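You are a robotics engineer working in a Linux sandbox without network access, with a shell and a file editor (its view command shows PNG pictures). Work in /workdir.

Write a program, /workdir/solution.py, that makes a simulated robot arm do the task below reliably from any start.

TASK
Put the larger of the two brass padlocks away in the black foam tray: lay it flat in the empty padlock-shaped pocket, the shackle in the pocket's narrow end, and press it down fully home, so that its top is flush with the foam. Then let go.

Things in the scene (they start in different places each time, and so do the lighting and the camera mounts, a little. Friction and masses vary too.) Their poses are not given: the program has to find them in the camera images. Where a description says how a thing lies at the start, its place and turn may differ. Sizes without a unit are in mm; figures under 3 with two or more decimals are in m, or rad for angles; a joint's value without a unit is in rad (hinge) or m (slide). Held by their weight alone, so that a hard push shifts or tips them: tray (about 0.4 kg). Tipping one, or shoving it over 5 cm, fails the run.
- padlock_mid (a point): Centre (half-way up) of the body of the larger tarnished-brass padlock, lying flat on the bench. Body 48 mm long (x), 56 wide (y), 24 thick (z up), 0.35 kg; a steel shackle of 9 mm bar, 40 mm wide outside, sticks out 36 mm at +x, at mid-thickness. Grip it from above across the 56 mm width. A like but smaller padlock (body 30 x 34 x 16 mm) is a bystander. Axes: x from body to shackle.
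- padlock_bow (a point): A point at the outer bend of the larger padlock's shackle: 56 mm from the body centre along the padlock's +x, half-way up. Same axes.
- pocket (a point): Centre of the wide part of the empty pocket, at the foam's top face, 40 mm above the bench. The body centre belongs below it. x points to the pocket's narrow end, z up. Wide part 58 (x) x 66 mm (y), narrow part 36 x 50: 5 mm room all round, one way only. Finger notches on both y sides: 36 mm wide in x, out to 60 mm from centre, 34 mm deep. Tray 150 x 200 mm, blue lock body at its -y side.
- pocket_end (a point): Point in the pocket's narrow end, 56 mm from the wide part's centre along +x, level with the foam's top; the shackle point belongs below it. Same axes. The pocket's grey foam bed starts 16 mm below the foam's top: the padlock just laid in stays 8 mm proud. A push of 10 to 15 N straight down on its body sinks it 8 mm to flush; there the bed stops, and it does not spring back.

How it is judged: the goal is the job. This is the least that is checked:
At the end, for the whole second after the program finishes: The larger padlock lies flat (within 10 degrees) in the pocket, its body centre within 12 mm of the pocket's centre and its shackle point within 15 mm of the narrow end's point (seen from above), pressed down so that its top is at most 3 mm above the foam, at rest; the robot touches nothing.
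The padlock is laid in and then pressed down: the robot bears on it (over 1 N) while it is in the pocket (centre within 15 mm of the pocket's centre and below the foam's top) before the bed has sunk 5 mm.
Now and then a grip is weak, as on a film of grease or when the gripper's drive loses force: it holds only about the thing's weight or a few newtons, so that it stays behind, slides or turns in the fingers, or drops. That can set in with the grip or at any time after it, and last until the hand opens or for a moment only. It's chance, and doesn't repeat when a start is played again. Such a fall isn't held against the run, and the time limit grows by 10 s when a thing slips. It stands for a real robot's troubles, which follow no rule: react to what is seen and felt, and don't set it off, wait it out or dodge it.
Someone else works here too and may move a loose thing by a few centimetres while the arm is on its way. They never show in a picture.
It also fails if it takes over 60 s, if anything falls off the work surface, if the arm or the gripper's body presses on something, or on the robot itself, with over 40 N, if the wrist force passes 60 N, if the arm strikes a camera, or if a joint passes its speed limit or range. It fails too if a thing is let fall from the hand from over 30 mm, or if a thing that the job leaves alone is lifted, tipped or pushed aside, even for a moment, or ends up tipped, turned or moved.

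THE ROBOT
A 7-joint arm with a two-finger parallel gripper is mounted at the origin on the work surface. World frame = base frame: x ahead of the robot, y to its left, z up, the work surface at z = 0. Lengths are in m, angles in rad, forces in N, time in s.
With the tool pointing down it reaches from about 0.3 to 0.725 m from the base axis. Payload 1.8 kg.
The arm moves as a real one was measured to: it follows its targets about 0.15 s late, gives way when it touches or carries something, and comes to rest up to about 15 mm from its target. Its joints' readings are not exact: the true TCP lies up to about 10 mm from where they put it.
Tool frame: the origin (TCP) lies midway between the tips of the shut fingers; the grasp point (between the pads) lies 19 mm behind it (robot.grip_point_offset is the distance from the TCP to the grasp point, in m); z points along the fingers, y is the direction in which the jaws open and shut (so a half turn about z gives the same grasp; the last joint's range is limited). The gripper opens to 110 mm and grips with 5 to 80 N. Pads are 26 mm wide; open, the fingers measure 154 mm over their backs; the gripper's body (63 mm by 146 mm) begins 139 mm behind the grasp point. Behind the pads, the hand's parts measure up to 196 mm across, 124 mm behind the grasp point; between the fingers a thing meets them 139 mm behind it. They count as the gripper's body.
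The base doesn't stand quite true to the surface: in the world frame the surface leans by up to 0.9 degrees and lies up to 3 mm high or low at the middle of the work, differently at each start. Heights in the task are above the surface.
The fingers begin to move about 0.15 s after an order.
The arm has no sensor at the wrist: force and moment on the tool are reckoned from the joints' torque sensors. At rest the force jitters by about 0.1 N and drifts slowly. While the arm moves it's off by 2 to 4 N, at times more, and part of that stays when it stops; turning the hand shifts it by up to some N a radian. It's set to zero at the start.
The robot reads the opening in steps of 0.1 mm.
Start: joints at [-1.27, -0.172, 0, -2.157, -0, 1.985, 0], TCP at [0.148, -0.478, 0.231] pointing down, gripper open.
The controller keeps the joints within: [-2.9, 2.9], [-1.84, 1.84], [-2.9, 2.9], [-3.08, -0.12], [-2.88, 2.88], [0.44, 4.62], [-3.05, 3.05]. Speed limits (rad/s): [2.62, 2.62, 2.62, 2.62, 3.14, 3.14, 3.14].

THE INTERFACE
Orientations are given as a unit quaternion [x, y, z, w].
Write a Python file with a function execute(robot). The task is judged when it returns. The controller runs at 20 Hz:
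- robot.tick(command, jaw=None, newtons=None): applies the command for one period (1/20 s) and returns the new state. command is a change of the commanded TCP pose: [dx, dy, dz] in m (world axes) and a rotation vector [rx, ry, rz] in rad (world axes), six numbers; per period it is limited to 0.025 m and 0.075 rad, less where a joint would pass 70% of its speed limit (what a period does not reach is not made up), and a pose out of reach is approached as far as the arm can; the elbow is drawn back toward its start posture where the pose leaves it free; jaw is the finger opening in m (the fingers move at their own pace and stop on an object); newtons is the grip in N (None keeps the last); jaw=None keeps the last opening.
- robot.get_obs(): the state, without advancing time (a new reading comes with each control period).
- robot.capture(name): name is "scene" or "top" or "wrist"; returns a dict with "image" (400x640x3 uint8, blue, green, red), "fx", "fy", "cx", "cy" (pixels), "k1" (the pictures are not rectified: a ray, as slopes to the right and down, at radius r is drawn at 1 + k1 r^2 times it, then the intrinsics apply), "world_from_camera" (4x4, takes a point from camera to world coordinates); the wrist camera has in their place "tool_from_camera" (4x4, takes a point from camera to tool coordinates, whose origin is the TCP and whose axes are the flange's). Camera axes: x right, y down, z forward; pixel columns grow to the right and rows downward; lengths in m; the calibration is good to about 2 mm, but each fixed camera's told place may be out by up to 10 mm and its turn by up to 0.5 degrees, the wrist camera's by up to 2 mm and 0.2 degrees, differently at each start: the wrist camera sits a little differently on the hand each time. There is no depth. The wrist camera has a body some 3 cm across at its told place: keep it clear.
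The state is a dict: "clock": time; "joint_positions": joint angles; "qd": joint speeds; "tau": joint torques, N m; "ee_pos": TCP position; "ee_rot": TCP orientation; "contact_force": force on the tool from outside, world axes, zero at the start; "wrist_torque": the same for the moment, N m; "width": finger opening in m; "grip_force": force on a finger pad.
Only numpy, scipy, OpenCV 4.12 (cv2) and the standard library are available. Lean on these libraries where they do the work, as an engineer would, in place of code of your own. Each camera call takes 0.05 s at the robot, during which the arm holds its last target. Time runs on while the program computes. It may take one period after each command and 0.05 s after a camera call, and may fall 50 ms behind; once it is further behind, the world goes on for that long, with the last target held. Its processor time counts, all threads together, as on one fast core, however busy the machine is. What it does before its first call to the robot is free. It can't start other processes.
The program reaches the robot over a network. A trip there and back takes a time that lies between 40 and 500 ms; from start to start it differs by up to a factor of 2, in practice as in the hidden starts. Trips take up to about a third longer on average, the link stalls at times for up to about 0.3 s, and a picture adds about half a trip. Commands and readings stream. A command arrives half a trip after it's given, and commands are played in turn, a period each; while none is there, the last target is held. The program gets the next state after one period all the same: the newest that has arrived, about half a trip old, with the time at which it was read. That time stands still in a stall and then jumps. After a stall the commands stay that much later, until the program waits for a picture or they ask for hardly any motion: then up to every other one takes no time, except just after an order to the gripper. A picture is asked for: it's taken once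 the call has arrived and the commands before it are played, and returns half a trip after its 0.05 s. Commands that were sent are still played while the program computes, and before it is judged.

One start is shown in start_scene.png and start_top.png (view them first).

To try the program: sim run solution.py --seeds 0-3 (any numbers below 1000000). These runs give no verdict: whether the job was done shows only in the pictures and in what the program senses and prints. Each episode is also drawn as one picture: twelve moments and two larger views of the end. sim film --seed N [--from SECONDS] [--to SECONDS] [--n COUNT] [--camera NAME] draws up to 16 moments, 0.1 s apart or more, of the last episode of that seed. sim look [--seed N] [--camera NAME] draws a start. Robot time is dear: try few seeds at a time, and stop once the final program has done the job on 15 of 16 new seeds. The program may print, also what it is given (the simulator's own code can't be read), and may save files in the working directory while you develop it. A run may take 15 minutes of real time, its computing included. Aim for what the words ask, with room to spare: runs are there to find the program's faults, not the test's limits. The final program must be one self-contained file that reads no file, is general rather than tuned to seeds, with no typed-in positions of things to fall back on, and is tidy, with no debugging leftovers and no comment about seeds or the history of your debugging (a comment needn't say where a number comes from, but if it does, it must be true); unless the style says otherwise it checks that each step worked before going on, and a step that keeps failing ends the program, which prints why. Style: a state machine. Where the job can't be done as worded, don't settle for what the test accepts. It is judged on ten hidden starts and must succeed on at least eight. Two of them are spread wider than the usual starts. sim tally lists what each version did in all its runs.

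```bash
cd /workdir; ls -la; sim --help; nproc; python3 -c "import sys;print(sys.version)"
```

View /workdir/start_scene.png

View /workdir/start_top.png

```text
total 640
drwxr-xr-x  3 agent agent   4096 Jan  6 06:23 .
drwxr-xr-x 23 root  root    4096 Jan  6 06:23 ..
drwxr-xr-x  2 agent agent   4096 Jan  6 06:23 pics
-rw-r--r--  1 agent agent 354814 Jan  1  1970 start_scene.png
-rw-r--r--  1 agent agent 286264 Jan  1  1970 start_top.png
usage: sim [-h] {run,look,film,tally} ...

positional arguments:
  {run,look,film,tally}

options:
  -h, --help            show this help message and exit
4
3.13.15 (main, Aug  5 2026, 12:25:43) [GCC 15.3.0]
```

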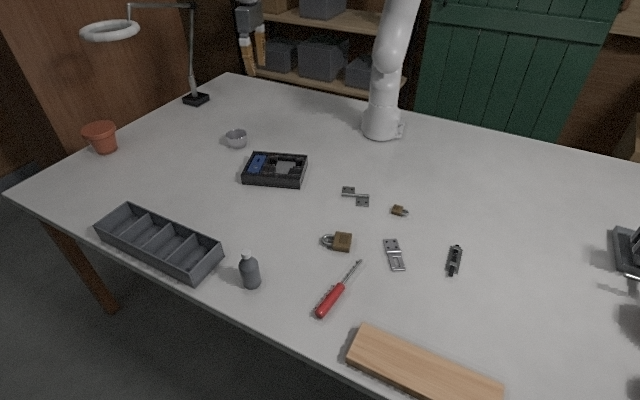

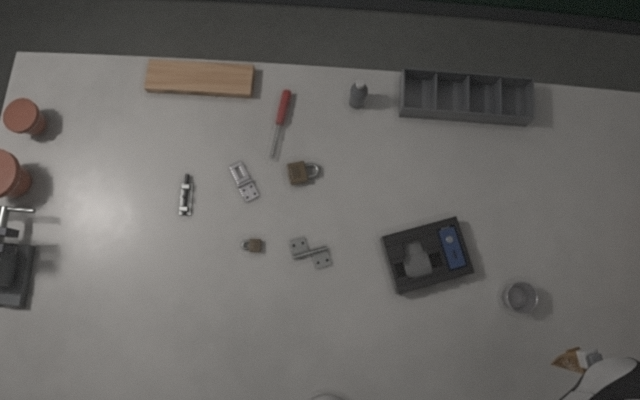

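```bash
cd /workdir; for c in run look film tally; do sim $c --help; done; ls pics; sim look --seed 1 --camera wrist; sim look --seed 1 --camera top;  sim look --seed 2 --camera top; ls pics
```

```text
usage: sim run [-h] [--seeds SEEDS] [--film] program

positional arguments:
  program

options:
  -h, --help     show this help message and exit
  --seeds SEEDS
  --film
usage: sim look [-h] [--seed SEED] [--camera CAMERA]

options:
  -h, --help       show this help message and exit
  --seed SEED
  --camera CAMERA
usage: sim film [-h] [--seed SEED] [--from START] [--to STOP] [--n N]
                [--camera CAMERA]

options:
  -h, --help       show this help message and exit
  --seed SEED
  --from START
  --to STOP
  --n N
  --camera CAMERA
usage: sim tally [-h] [program]

positional arguments:
  program

options:
  -h, --help  show this help message and exit
picture: /workdir/pics/look_1.png
picture: /workdir/pics/look_2.png
picture: /workdir/pics/look_3.png
look_1.png
look_2.png
look_3.png
```

View /workdir/pics/look_1.png

View /workdir/pics/look_2.png

View /workdir/pics/look_3.png

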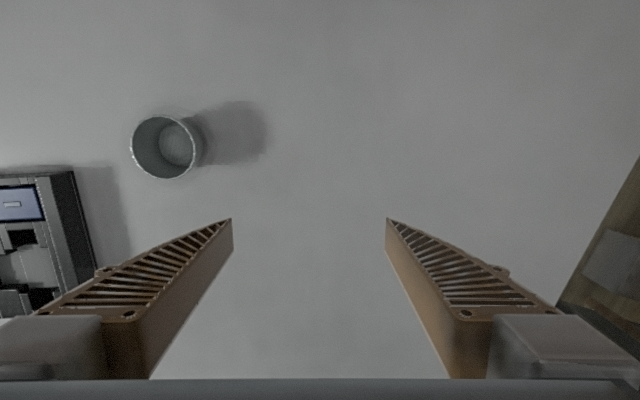

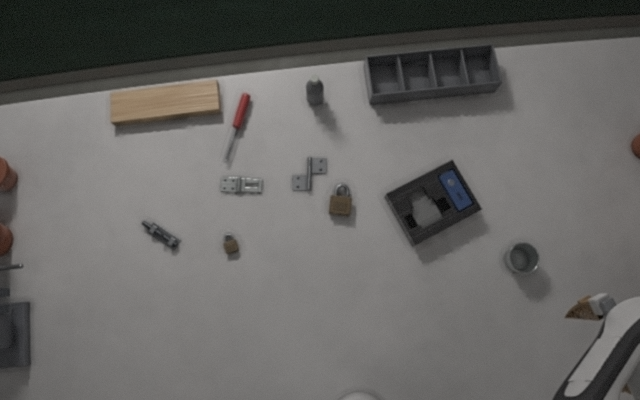

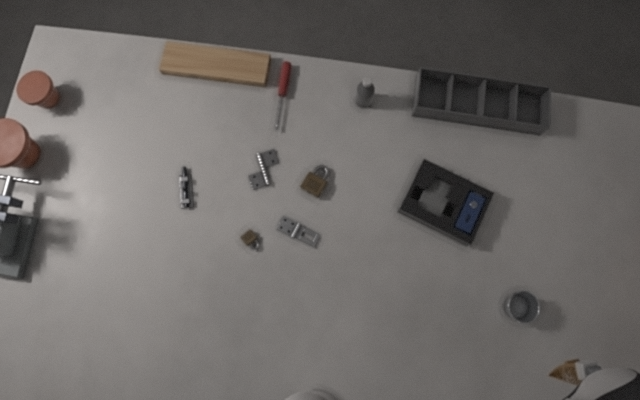

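```bash
cd /workdir; mkdir -p dev data; cat > dev/probe0.py <<'E'
import numpy as np, pickle, time
def execute(robot):
    np.set_printoptions(precision=4, suppress=True)
    o=robot.get_obs(); print(o, robot.grip_point_offset, [a for a in dir(robot) if not a.startswith('_')])
    d={}
    for n in ('top','scene','wrist'):
        c=robot.capture(n); d[n]=c
        print(n,{k:v for k,v in c.items() if k!='image'}, robot.get_obs()['clock'])
    d['obs']=o
    pickle.dump(d,open('/workdir/data/p0_%d.pkl'%(time.time()*10%1e7),'wb'))
E
sim run dev/probe0.py --seeds 0; ls data
for s in 3 4 5 6 7 8 9 10 11 12 13 14; do sim look --seed $s --camera top; done
```

```text
seed 0: ran (2.51 s)
  peaks (forces smoothed over 0.04 s; joint_speed as a share of its limit): {'wrist_N': 0.05, 'joint_speed': 0.0}
  printed:
    {'clock': 0.0, 'joint_positions': array([-1.27  , -0.1686,  0.    , -2.1563, -0.    ,  1.9854,  0.    ]), 'qd': array([-0.0024, -0.0004, -0.0019, -0.0001,  0.001 ,  0.0032,  0.0005]), 'tau': array([ -0.0612, -27.3368,  -0.2498,  25.5464,   0.742 ,   2.7224,
            -0.1072]), 'ee_pos': array([ 0.1482, -0.4776,  0.2298]), 'ee_rot': array([ 0.8051, -0.5932, -0.0009, -0.0007]), 'contact_force': array([0., 0., 0.]), 'wrist_torque': array([-0.0016, -0.001 , -0.0024]), 'grip_force': 0.0, 'width': 0.11046600000000001} 0.0189 ['MotionError', 'capture', 'get_obs', 'grip_point_offset', 'tick']
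    top {'fx': 458.7895745259941, 'fy': 458.7895745259941, 'cx': 322.60067917758624, 'cy': 203.5598934173811, 'k1': -0.07823061976244063, 'world_from_camera': array([[ 0.0198, -0.979 ,  0.203 ,  0.2946],
           [-0.9998, -0.0183,  0.0091,  0.0261],
           [-0.0052, -0.2032, -0.9791,  1.1974],
           [ 0.    ,  0.    ,  0.    ,  1.    ]])} 0.2833
    scene {'fx': 353.21296693673406, 'fy': 353.21296693673406, 'cx': 322.4031001037122, 'cy': 198.71889718920212, 'k1': -0.028910380089355737, 'world_from_camera': array([[-0.405 ,  0.6005, -0.6895,  1.2358],
           [ 0.9141,  0.281 , -0.2922,  0.3377],
           [ 0.0183, -0.7486, -0.6628,  0.7495],
           [ 0.    ,  0.    ,  0.    ,  1.    ]])} 0.6833
    wrist {'fx': 321.38787912146256, 'fy': 321.38787912146256, 'cx': 319.46534327629274, 'cy': 199.6346725750991, 'k1': 0.020759098531999795, 'tool_from_camera': array([[-0.0004, -0.9716, -0.2367,  0.0789],
           [ 1.    , -0.0003, -0.0003,  0.0062],
           [ 0.0002, -0.2367,  0.9716, -0.2208],
           [ 0.    ,  0.    ,  0.    ,  1.    ]])} 1.0917
1 run
p0_2166841.pkl
picture: /workdir/pics/look_4.png
picture: /workdir/pics/look_5.png
picture: /workdir/pics/look_6.png
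picture: /workdir/pics/look_7.png
picture: /workdir/pics/look_8.png
picture: /workdir/pics/look_9.png
picture: /workdir/pics/look_10.png
picture: /workdir/pics/look_11.png
picture: /workdir/pics/look_12.png
picture: /workdir/pics/look_13.png
picture: /workdir/pics/look_14.png
picture: /workdir/pics/look_15.png
```

```bash
cd /workdir; python3 -c "
import cv2,numpy as np
im=[cv2.imread('pics/look_%d.png'%i) for i in range(4,16)]
cv2.imwrite('pics/m.png',np.vstack([np.hstack(im[i*3:i*3+3]) for i in range(4)]))"
```

View /workdir/pics/m.png

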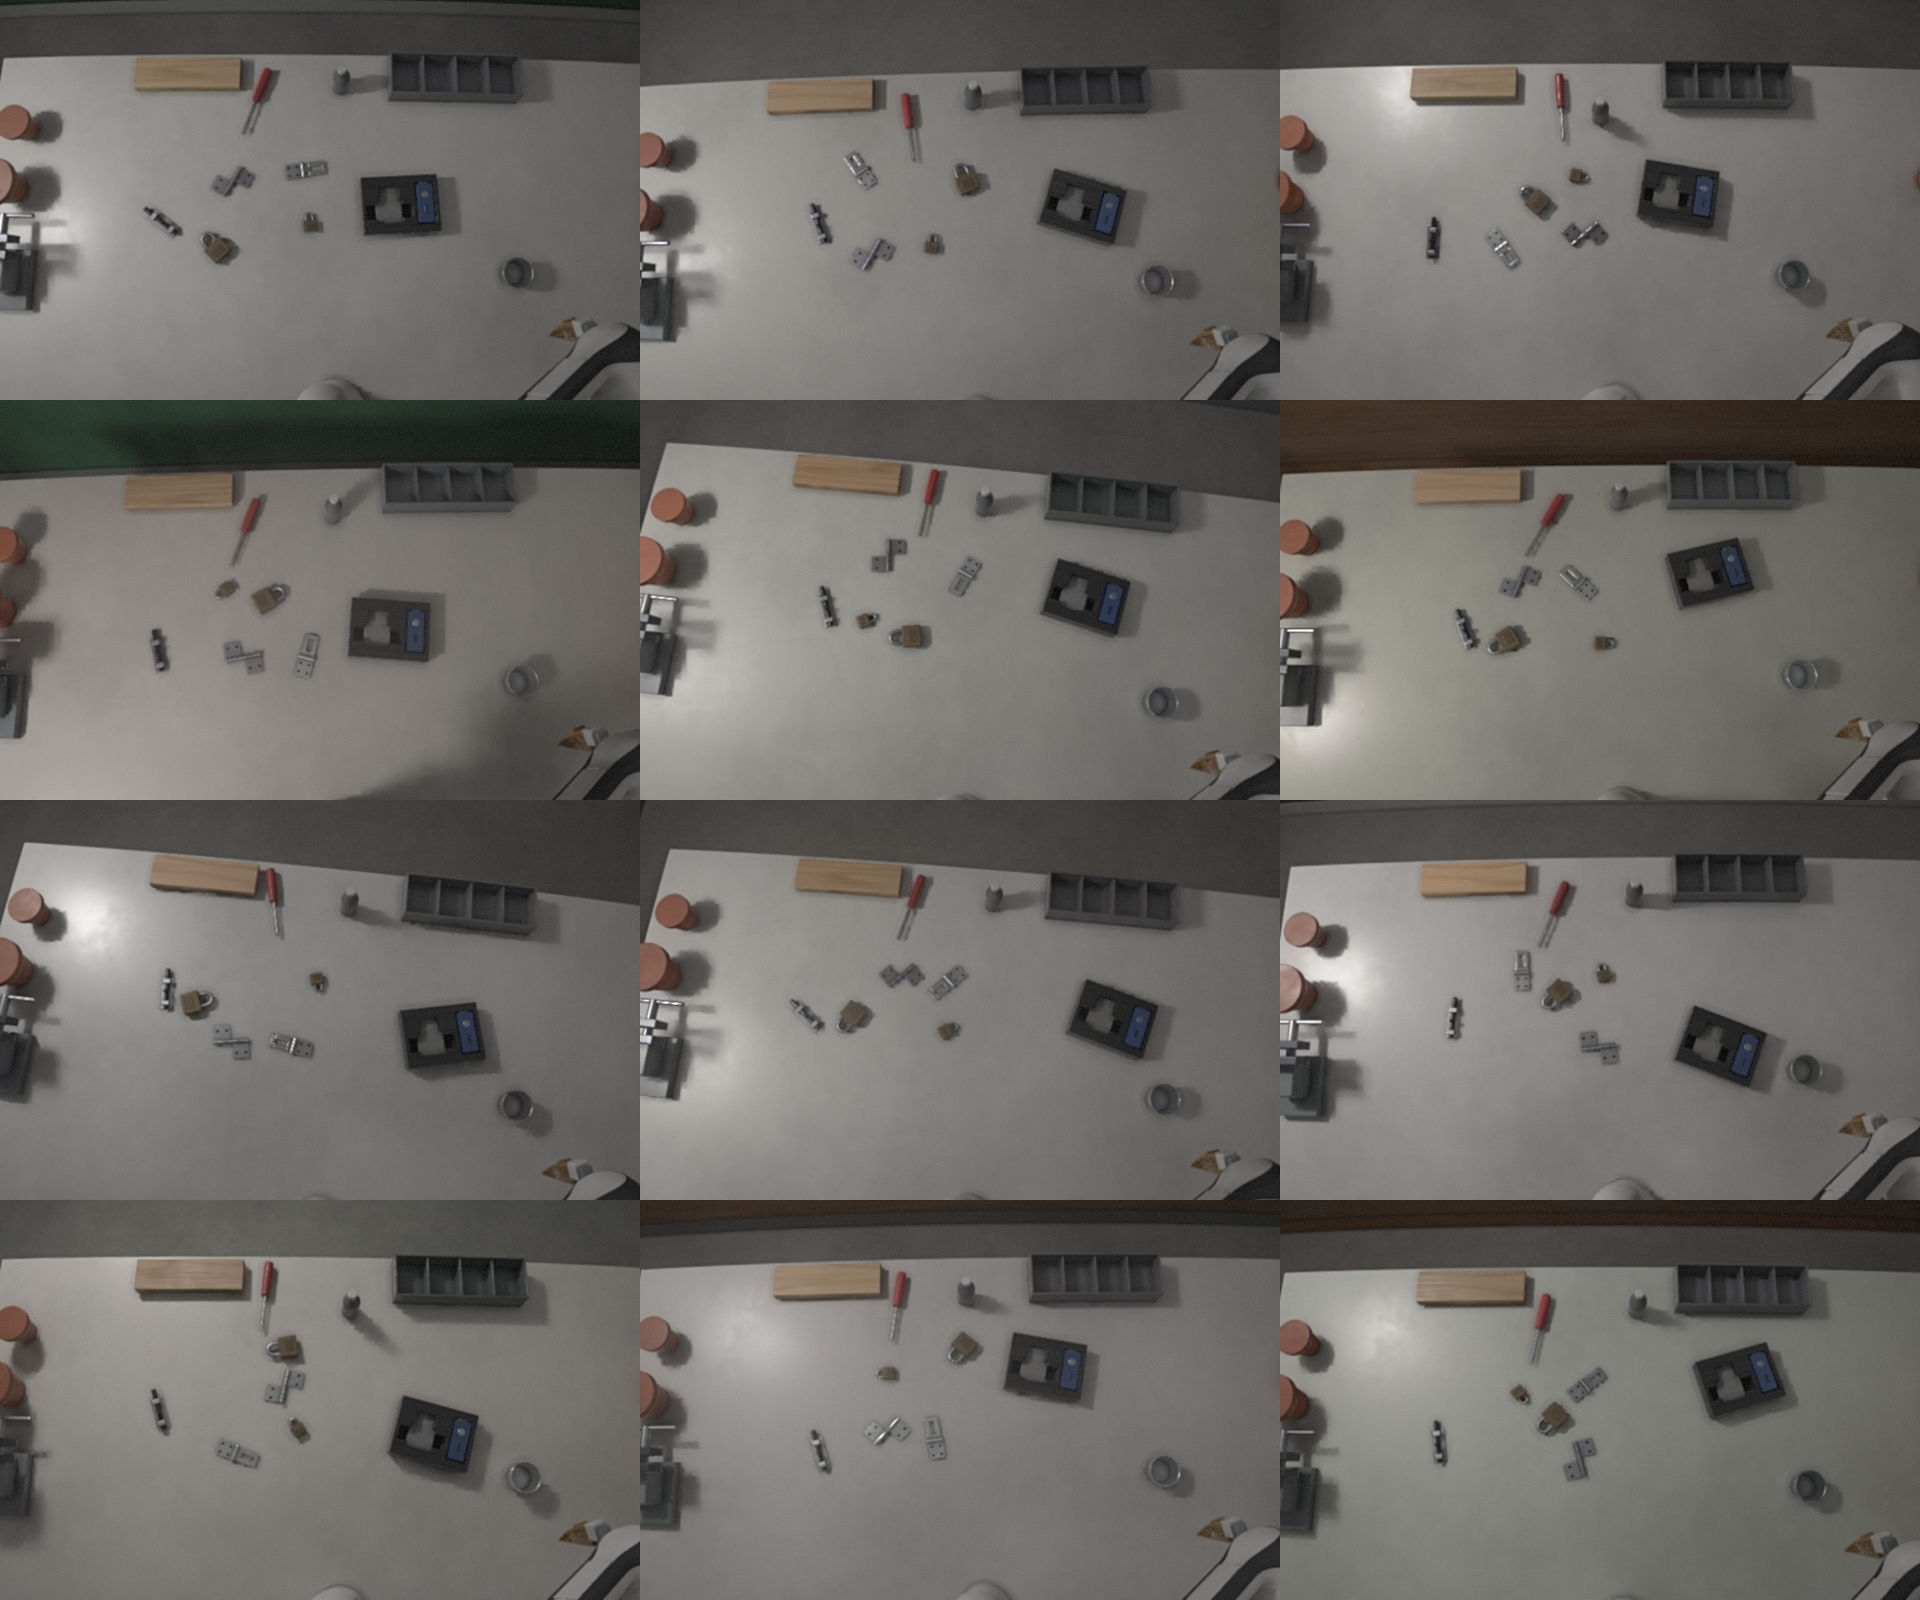

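```bash
cd /workdir; python3 -c "
import cv2,numpy as np
for i in (4,7,9,15,14):
    im=cv2.imread('pics/look_%d.png'%i); hsv=cv2.cvtColor(cv2.GaussianBlur(im,(3,3),0),cv2.COLOR_BGR2HSV)
    for nm,m in (('brass',cv2.inRange(hsv,(10,70,30),(30,255,255))),('blue',cv2.inRange(hsv,(100,80,30),(125,255,255)))):
      n,l,st,c=cv2.connectedComponentsWithStats(m)
      for k in range(1,n):
        if 40<st[k,4]<6000: print(i,nm,st[k],np.median(hsv[l==k],0))
"
cat > dev/probe1.py <<'E'
import numpy as np, pickle, time, cv2
from scipy.spatial.transform import Rotation as Rot
def back(c,uv,z):
    K=np.array([[c['fx'],0,c['cx']],[0,c['fy'],c['cy']],[0,0,1]])
    r=cv2.undistortPoints(np.float64(uv).reshape(-1,1,2),K,np.array([c['k1'],0,0,0])).reshape(-1,2)
    T=c['world_from_camera']; d=np.c_[r,np.ones(len(r))]@T[:3,:3].T
    return T[:3,3]+d*((z-T[2,3])/d[:,2])[:,None]
def down(yaw): return Rot.from_euler('xz',[np.pi,yaw])
def execute(robot):
    np.set_printoptions(precision=4, suppress=True)
    o=robot.get_obs(); log=[]; caps=[]
    S=dict(p=o['ee_pos'].copy(),R=Rot.from_quat(o['ee_rot']),o=o)
    def tick(d,**k):
        S['p']=S['p']+d[:3]; S['R']=Rot.from_rotvec(d[3:])*S['R']
        S['o']=robot.tick(d,**k); log.append((S['p'].copy(),S['R'].as_quat(),S['o']))
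    def hold(n,**k):
        for i in range(n): tick(np.zeros(6),**k)
    def move(p,yaw,v=0.3):
        dp=np.array(p)-S['p']; dr=(down(yaw)*S['R'].inv()).as_rotvec()
        n=int(max(np.linalg.norm(dp)/v*1.5,np.linalg.norm(dr)/1.3*1.5,0.3)*20)+1
        s=np.linspace(0,1,n+1); s=np.diff(3*s*s-2*s**3)
        for a in s: tick(np.r_[dp,dr]*a)
    def cap(tag):
        c=robot.capture('wrist'); c['obs']=robot.get_obs(); c['tag']=tag; caps.append(c)
        o=c['obs']; print(tag,o['clock'],S['p'],o['ee_pos']-S['p'],np.degrees((Rot.from_quat(o['ee_rot'])*S['R'].inv()).as_rotvec()),o['contact_force'])
    top=robot.capture('top'); hsv=cv2.cvtColor(cv2.GaussianBlur(top['image'],(3,3),0),cv2.COLOR_BGR2HSV)
    def blob(m,z,lo,hi):
        n,l,st,c=cv2.connectedComponentsWithStats(m); P=back(top,c,z)
        ks=[k for k in range(1,n) if lo<st[k,4]<hi and 0.3<P[k,0]<0.72 and abs(P[k,1])<0.45]
        return P[max(ks,key=lambda k:st[k,4])]
    pl=blob(cv2.inRange(hsv,(10,70,30),(30,255,255)),0.024,100,700); bl=blob(cv2.inRange(hsv,(100,80,30),(125,255,255)),0.04,200,2000)
    print(pl,bl)
    t=bl+[0,0.08,0]
    move([t[0]-0.08,t[1],0.2],0); hold(20); cap('tray_far')
    move([t[0]-0.06,t[1],0.12],0); hold(20); cap('tray_mid')
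    move([t[0],t[1],0.09],0); hold(20); cap('tray_near')
    for d in ([0.002,0,0],[0.002,0,0],[0.002,0,0],[-0.002,0,0],[-0.002,0,0],[-0.002,0,0],[0,0.003,0],[0,0.003,0],[0,-0.003,0],[0,-0.003,0]):
        move(S['p']+d,0); hold(14); print(d,S['o']['ee_pos']-S['p'])
    move([t[0],t[1],0.14],0)
    move([pl[0],pl[1],0.14],0); hold(20); cap('lock_far')
    move([pl[0],pl[1],0.07],0); hold(20); cap('lock_near')
    move([pl[0],pl[1],0.07],1.5); hold(20); cap('lock_near90')
    move([pl[0],pl[1],0.07],2.7); hold(20); cap('lock_near160')
    hold(30,jaw=0.0); cap('shut')
    pickle.dump(dict(top=top,caps=caps,log=log),open('/workdir/data/p1_%d.pkl'%(time.time()*10%1e7),'wb'))
E
sim run dev/probe1.py --seeds 3-4; ls data
```

```text
4 brass [ 136   59  106   31 3205] [ 16.  82. 129.]
4 brass [306 222   9   8  54] [17. 75. 66.]
4 brass [208 240  19  19 142] [17. 72. 80.]
4 brass [551 319  25  20 268] [16.  92.5 76. ]
4 blue [416 183  19  41 535] [111.  97.  73.]
7 brass [ 125   75  109   34 3268] [ 15.  86. 122.]
7 brass [262 193  10  13  46] [16. 71. 85.]
7 brass [559 328  34  22 373] [15. 91. 70.]
9 brass [ 135   71  108   33 3251] [ 15.  84. 134.]
9 brass [ 21 121  18  20  50] [10. 92. 69.]
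9 brass [ 16 142  24  13  81] [ 10. 103.  66.]
9 brass [  0 209  29  10  90] [10. 95. 75.]
9 brass [217 228  22  23 312] [17. 78. 82.]
9 brass [316 238   9  11  83] [17. 81. 71.]
9 brass [556 319  33  23 372] [16.  93.5 86. ]
9 blue [443 149  23  37 468] [111.  92.  69.]
15 brass [ 177   73   68   31 1510] [ 16.  74. 129.]
15 brass [265 205  21  21 256] [17. 75. 75.]
15 brass [567 334  35  24 374] [16. 91. 76.]
15 blue [470 153  28  40 569] [111.  92.  75.]
14 brass [ 138   65  104   32 2503] [ 15.  75. 144.]
14 brass [559 319  25  19 252] [15. 89. 77.]
14 blue [426 153  13   6  51] [111.  86.  78.]
14 blue [423 163  15  24 230] [112.  87.  81.]
seed 3: ran (31.94 s)
  peaks (forces smoothed over 0.04 s; joint_speed as a share of its limit): {'wrist_N': 2.82, 'joint_speed': 0.4}; upsets: ['padlock was moved 25 mm at 19.2 s']
  printed:
    [0.3909 0.302  0.024 ] [ 0.5125 -0.2379  0.04  ]
    tray_far 3.5917 [ 0.4325 -0.1579  0.2   ] [-0.0049  0.0044 -0.0003] [ 0.7217  0.1476 -0.5081] [-1.9769 -1.8783 -1.7994]
    tray_mid 5.3167 [ 0.4525 -0.1579  0.12  ] [ 0.0008  0.0029 -0.002 ] [ 1.0076 -0.1626  0.9885] [-2.5679  0.7717 -3.1119]
    tray_near 6.9333 [ 0.5125 -0.1579  0.09  ] [ 0.0002  0.0029 -0.0037] [ 0.9374 -0.1246  0.871 ] [-2.2568  0.4125 -0.4856]
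    [0.002, 0, 0] [-0.001   0.0027 -0.0031]
    [0.002, 0, 0] [-0.0016  0.0023 -0.0021]
    [0.002, 0, 0] [-0.0022  0.002  -0.001 ]
    [-0.002, 0, 0] [-0.0005  0.0013 -0.001 ]
    [-0.002, 0, 0] [ 0.0013  0.0006 -0.0011]
    [-0.002, 0, 0] [ 0.0031 -0.     -0.0011]
    [0, 0.003, 0] [ 0.0033 -0.0003 -0.0016]
    [0, 0.003, 0] [ 0.0035 -0.0003 -0.0021]
    [0, -0.003, 0] [ 0.0027 -0.0002 -0.0021]
    [0, -0.003, 0] [ 0.0019  0.0003 -0.0021]
    lock_far 21.4583 [0.3909 0.302  0.14  ] [-0.0058 -0.0015  0.0003] [0.3433 0.4899 1.0569] [-1.0311 -1.3343 -1.1757]
    lock_near 23.1333 [0.3909 0.302  0.07  ] [-0.0028  0.0017 -0.0025] [0.3759 0.7242 1.0245] [-1.2091 -0.8215 -2.0103]
    lock_near90 26.1333 [0.3909 0.302  0.07  ] [-0.0021  0.0008 -0.0026] [ 0.0635  0.5068 -0.9306] [-2.1753 -1.7646 -2.0927]
    lock_near160 28.8 [0.3909 0.302  0.07  ] [-0.0019  0.0006 -0.0027] [ 0.0271  0.4883 -0.9218] [-1.1743 -3.3489 -1.635 ]
    shut 30.575 [0.3909 0.302  0.07  ] [-0.0019  0.0005 -0.0026] [ 0.0155  0.4776 -0.9113] [-1.0757 -3.1481 -1.4578]
seed 4: ran (30.98 s)
  peaks (forces smoothed over 0.04 s; joint_speed as a share of its limit): {'wrist_N': 3.02, 'joint_speed': 0.39}
  printed:
    [0.6073 0.0143 0.024 ] [ 0.5051 -0.3416  0.04  ]
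    tray_far 3.2917 [ 0.4251 -0.2616  0.2   ] [-0.0042  0.0043 -0.0004] [ 0.5443  0.0898 -0.8356] [ 3.6395 -0.4863  0.3735]
    tray_mid 5.1833 [ 0.4451 -0.2616  0.12  ] [ 0.0015  0.0029 -0.0021] [ 1.0636 -0.3715  0.8586] [ 4.3076  1.1255 -0.9357]
    tray_near 6.8083 [ 0.5051 -0.2616  0.09  ] [ 0.0008  0.0026 -0.0039] [ 0.8882 -0.3204  0.7672] [ 4.8329 -0.91    0.6404]
    [0.002, 0, 0] [-0.0005  0.0023 -0.0034]
    [0.002, 0, 0] [-0.0013  0.0016 -0.0024]
    [0.002, 0, 0] [-0.002   0.0013 -0.0014]
    [-0.002, 0, 0] [-0.0006  0.0003 -0.0014]
    [-0.002, 0, 0] [ 0.0009 -0.0007 -0.0015]
    [-0.002, 0, 0] [ 0.0024 -0.0017 -0.0014]
    [0, 0.003, 0] [ 0.003  -0.0023 -0.0019]
    [0, 0.003, 0] [ 0.0033 -0.0025 -0.0027]
    [0, -0.003, 0] [ 0.002  -0.0021 -0.0027]
    [0, -0.003, 0] [ 0.0008 -0.0013 -0.0027]
    lock_far 20.4417 [0.6073 0.0143 0.14  ] [ 0.0028  0.0016 -0.0018] [ 0.5352 -1.4379  0.9326] [5.0679 1.5726 0.1525]
    lock_near 22.1167 [0.6073 0.0143 0.07  ] [-0.0006  0.0012 -0.0023] [0.4423 0.2837 0.8746] [4.5543 1.2223 0.2879]
    lock_near90 25.15 [0.6073 0.0143 0.07  ] [-0.0001  0.0009 -0.0014] [ 0.2859  0.1656 -0.8115] [ 6.5222  3.913  -0.7069]
    lock_near160 27.8333 [0.6073 0.0143 0.07  ] [ 0.0001  0.0002 -0.0012] [ 0.06    0.1311 -0.7714] [4.4182 5.2159 0.5404]
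    shut 29.6167 [0.6073 0.0143 0.07  ] [-0.0004 -0.0026 -0.0023] [-0.5675  0.2289 -0.531 ] [ 2.8663  6.1086 -0.5957]
seed 3 drawn, picture: /workdir/pics/film_3_3.png
seed 4 drawn, picture: /workdir/pics/film_3_4.png
2 run
p0_2166841.pkl
p1_2168142.pkl
p1_2168167.pkl
```

```bash
cd /workdir; python3 -c "
import cv2,numpy as np,pickle,glob
for j,f in enumerate(sorted(glob.glob('data/p1*'))):
    d=pickle.load(open(f,'rb')); im=[c['image'] for c in d['caps']]+[d['top']['image']]
    cv2.imwrite('pics/m%d.png'%j,np.vstack([np.hstack(im[i*3:i*3+3]) for i in range(3)]))"
```

View /workdir/pics/m0.png

View /workdir/pics/m1.png

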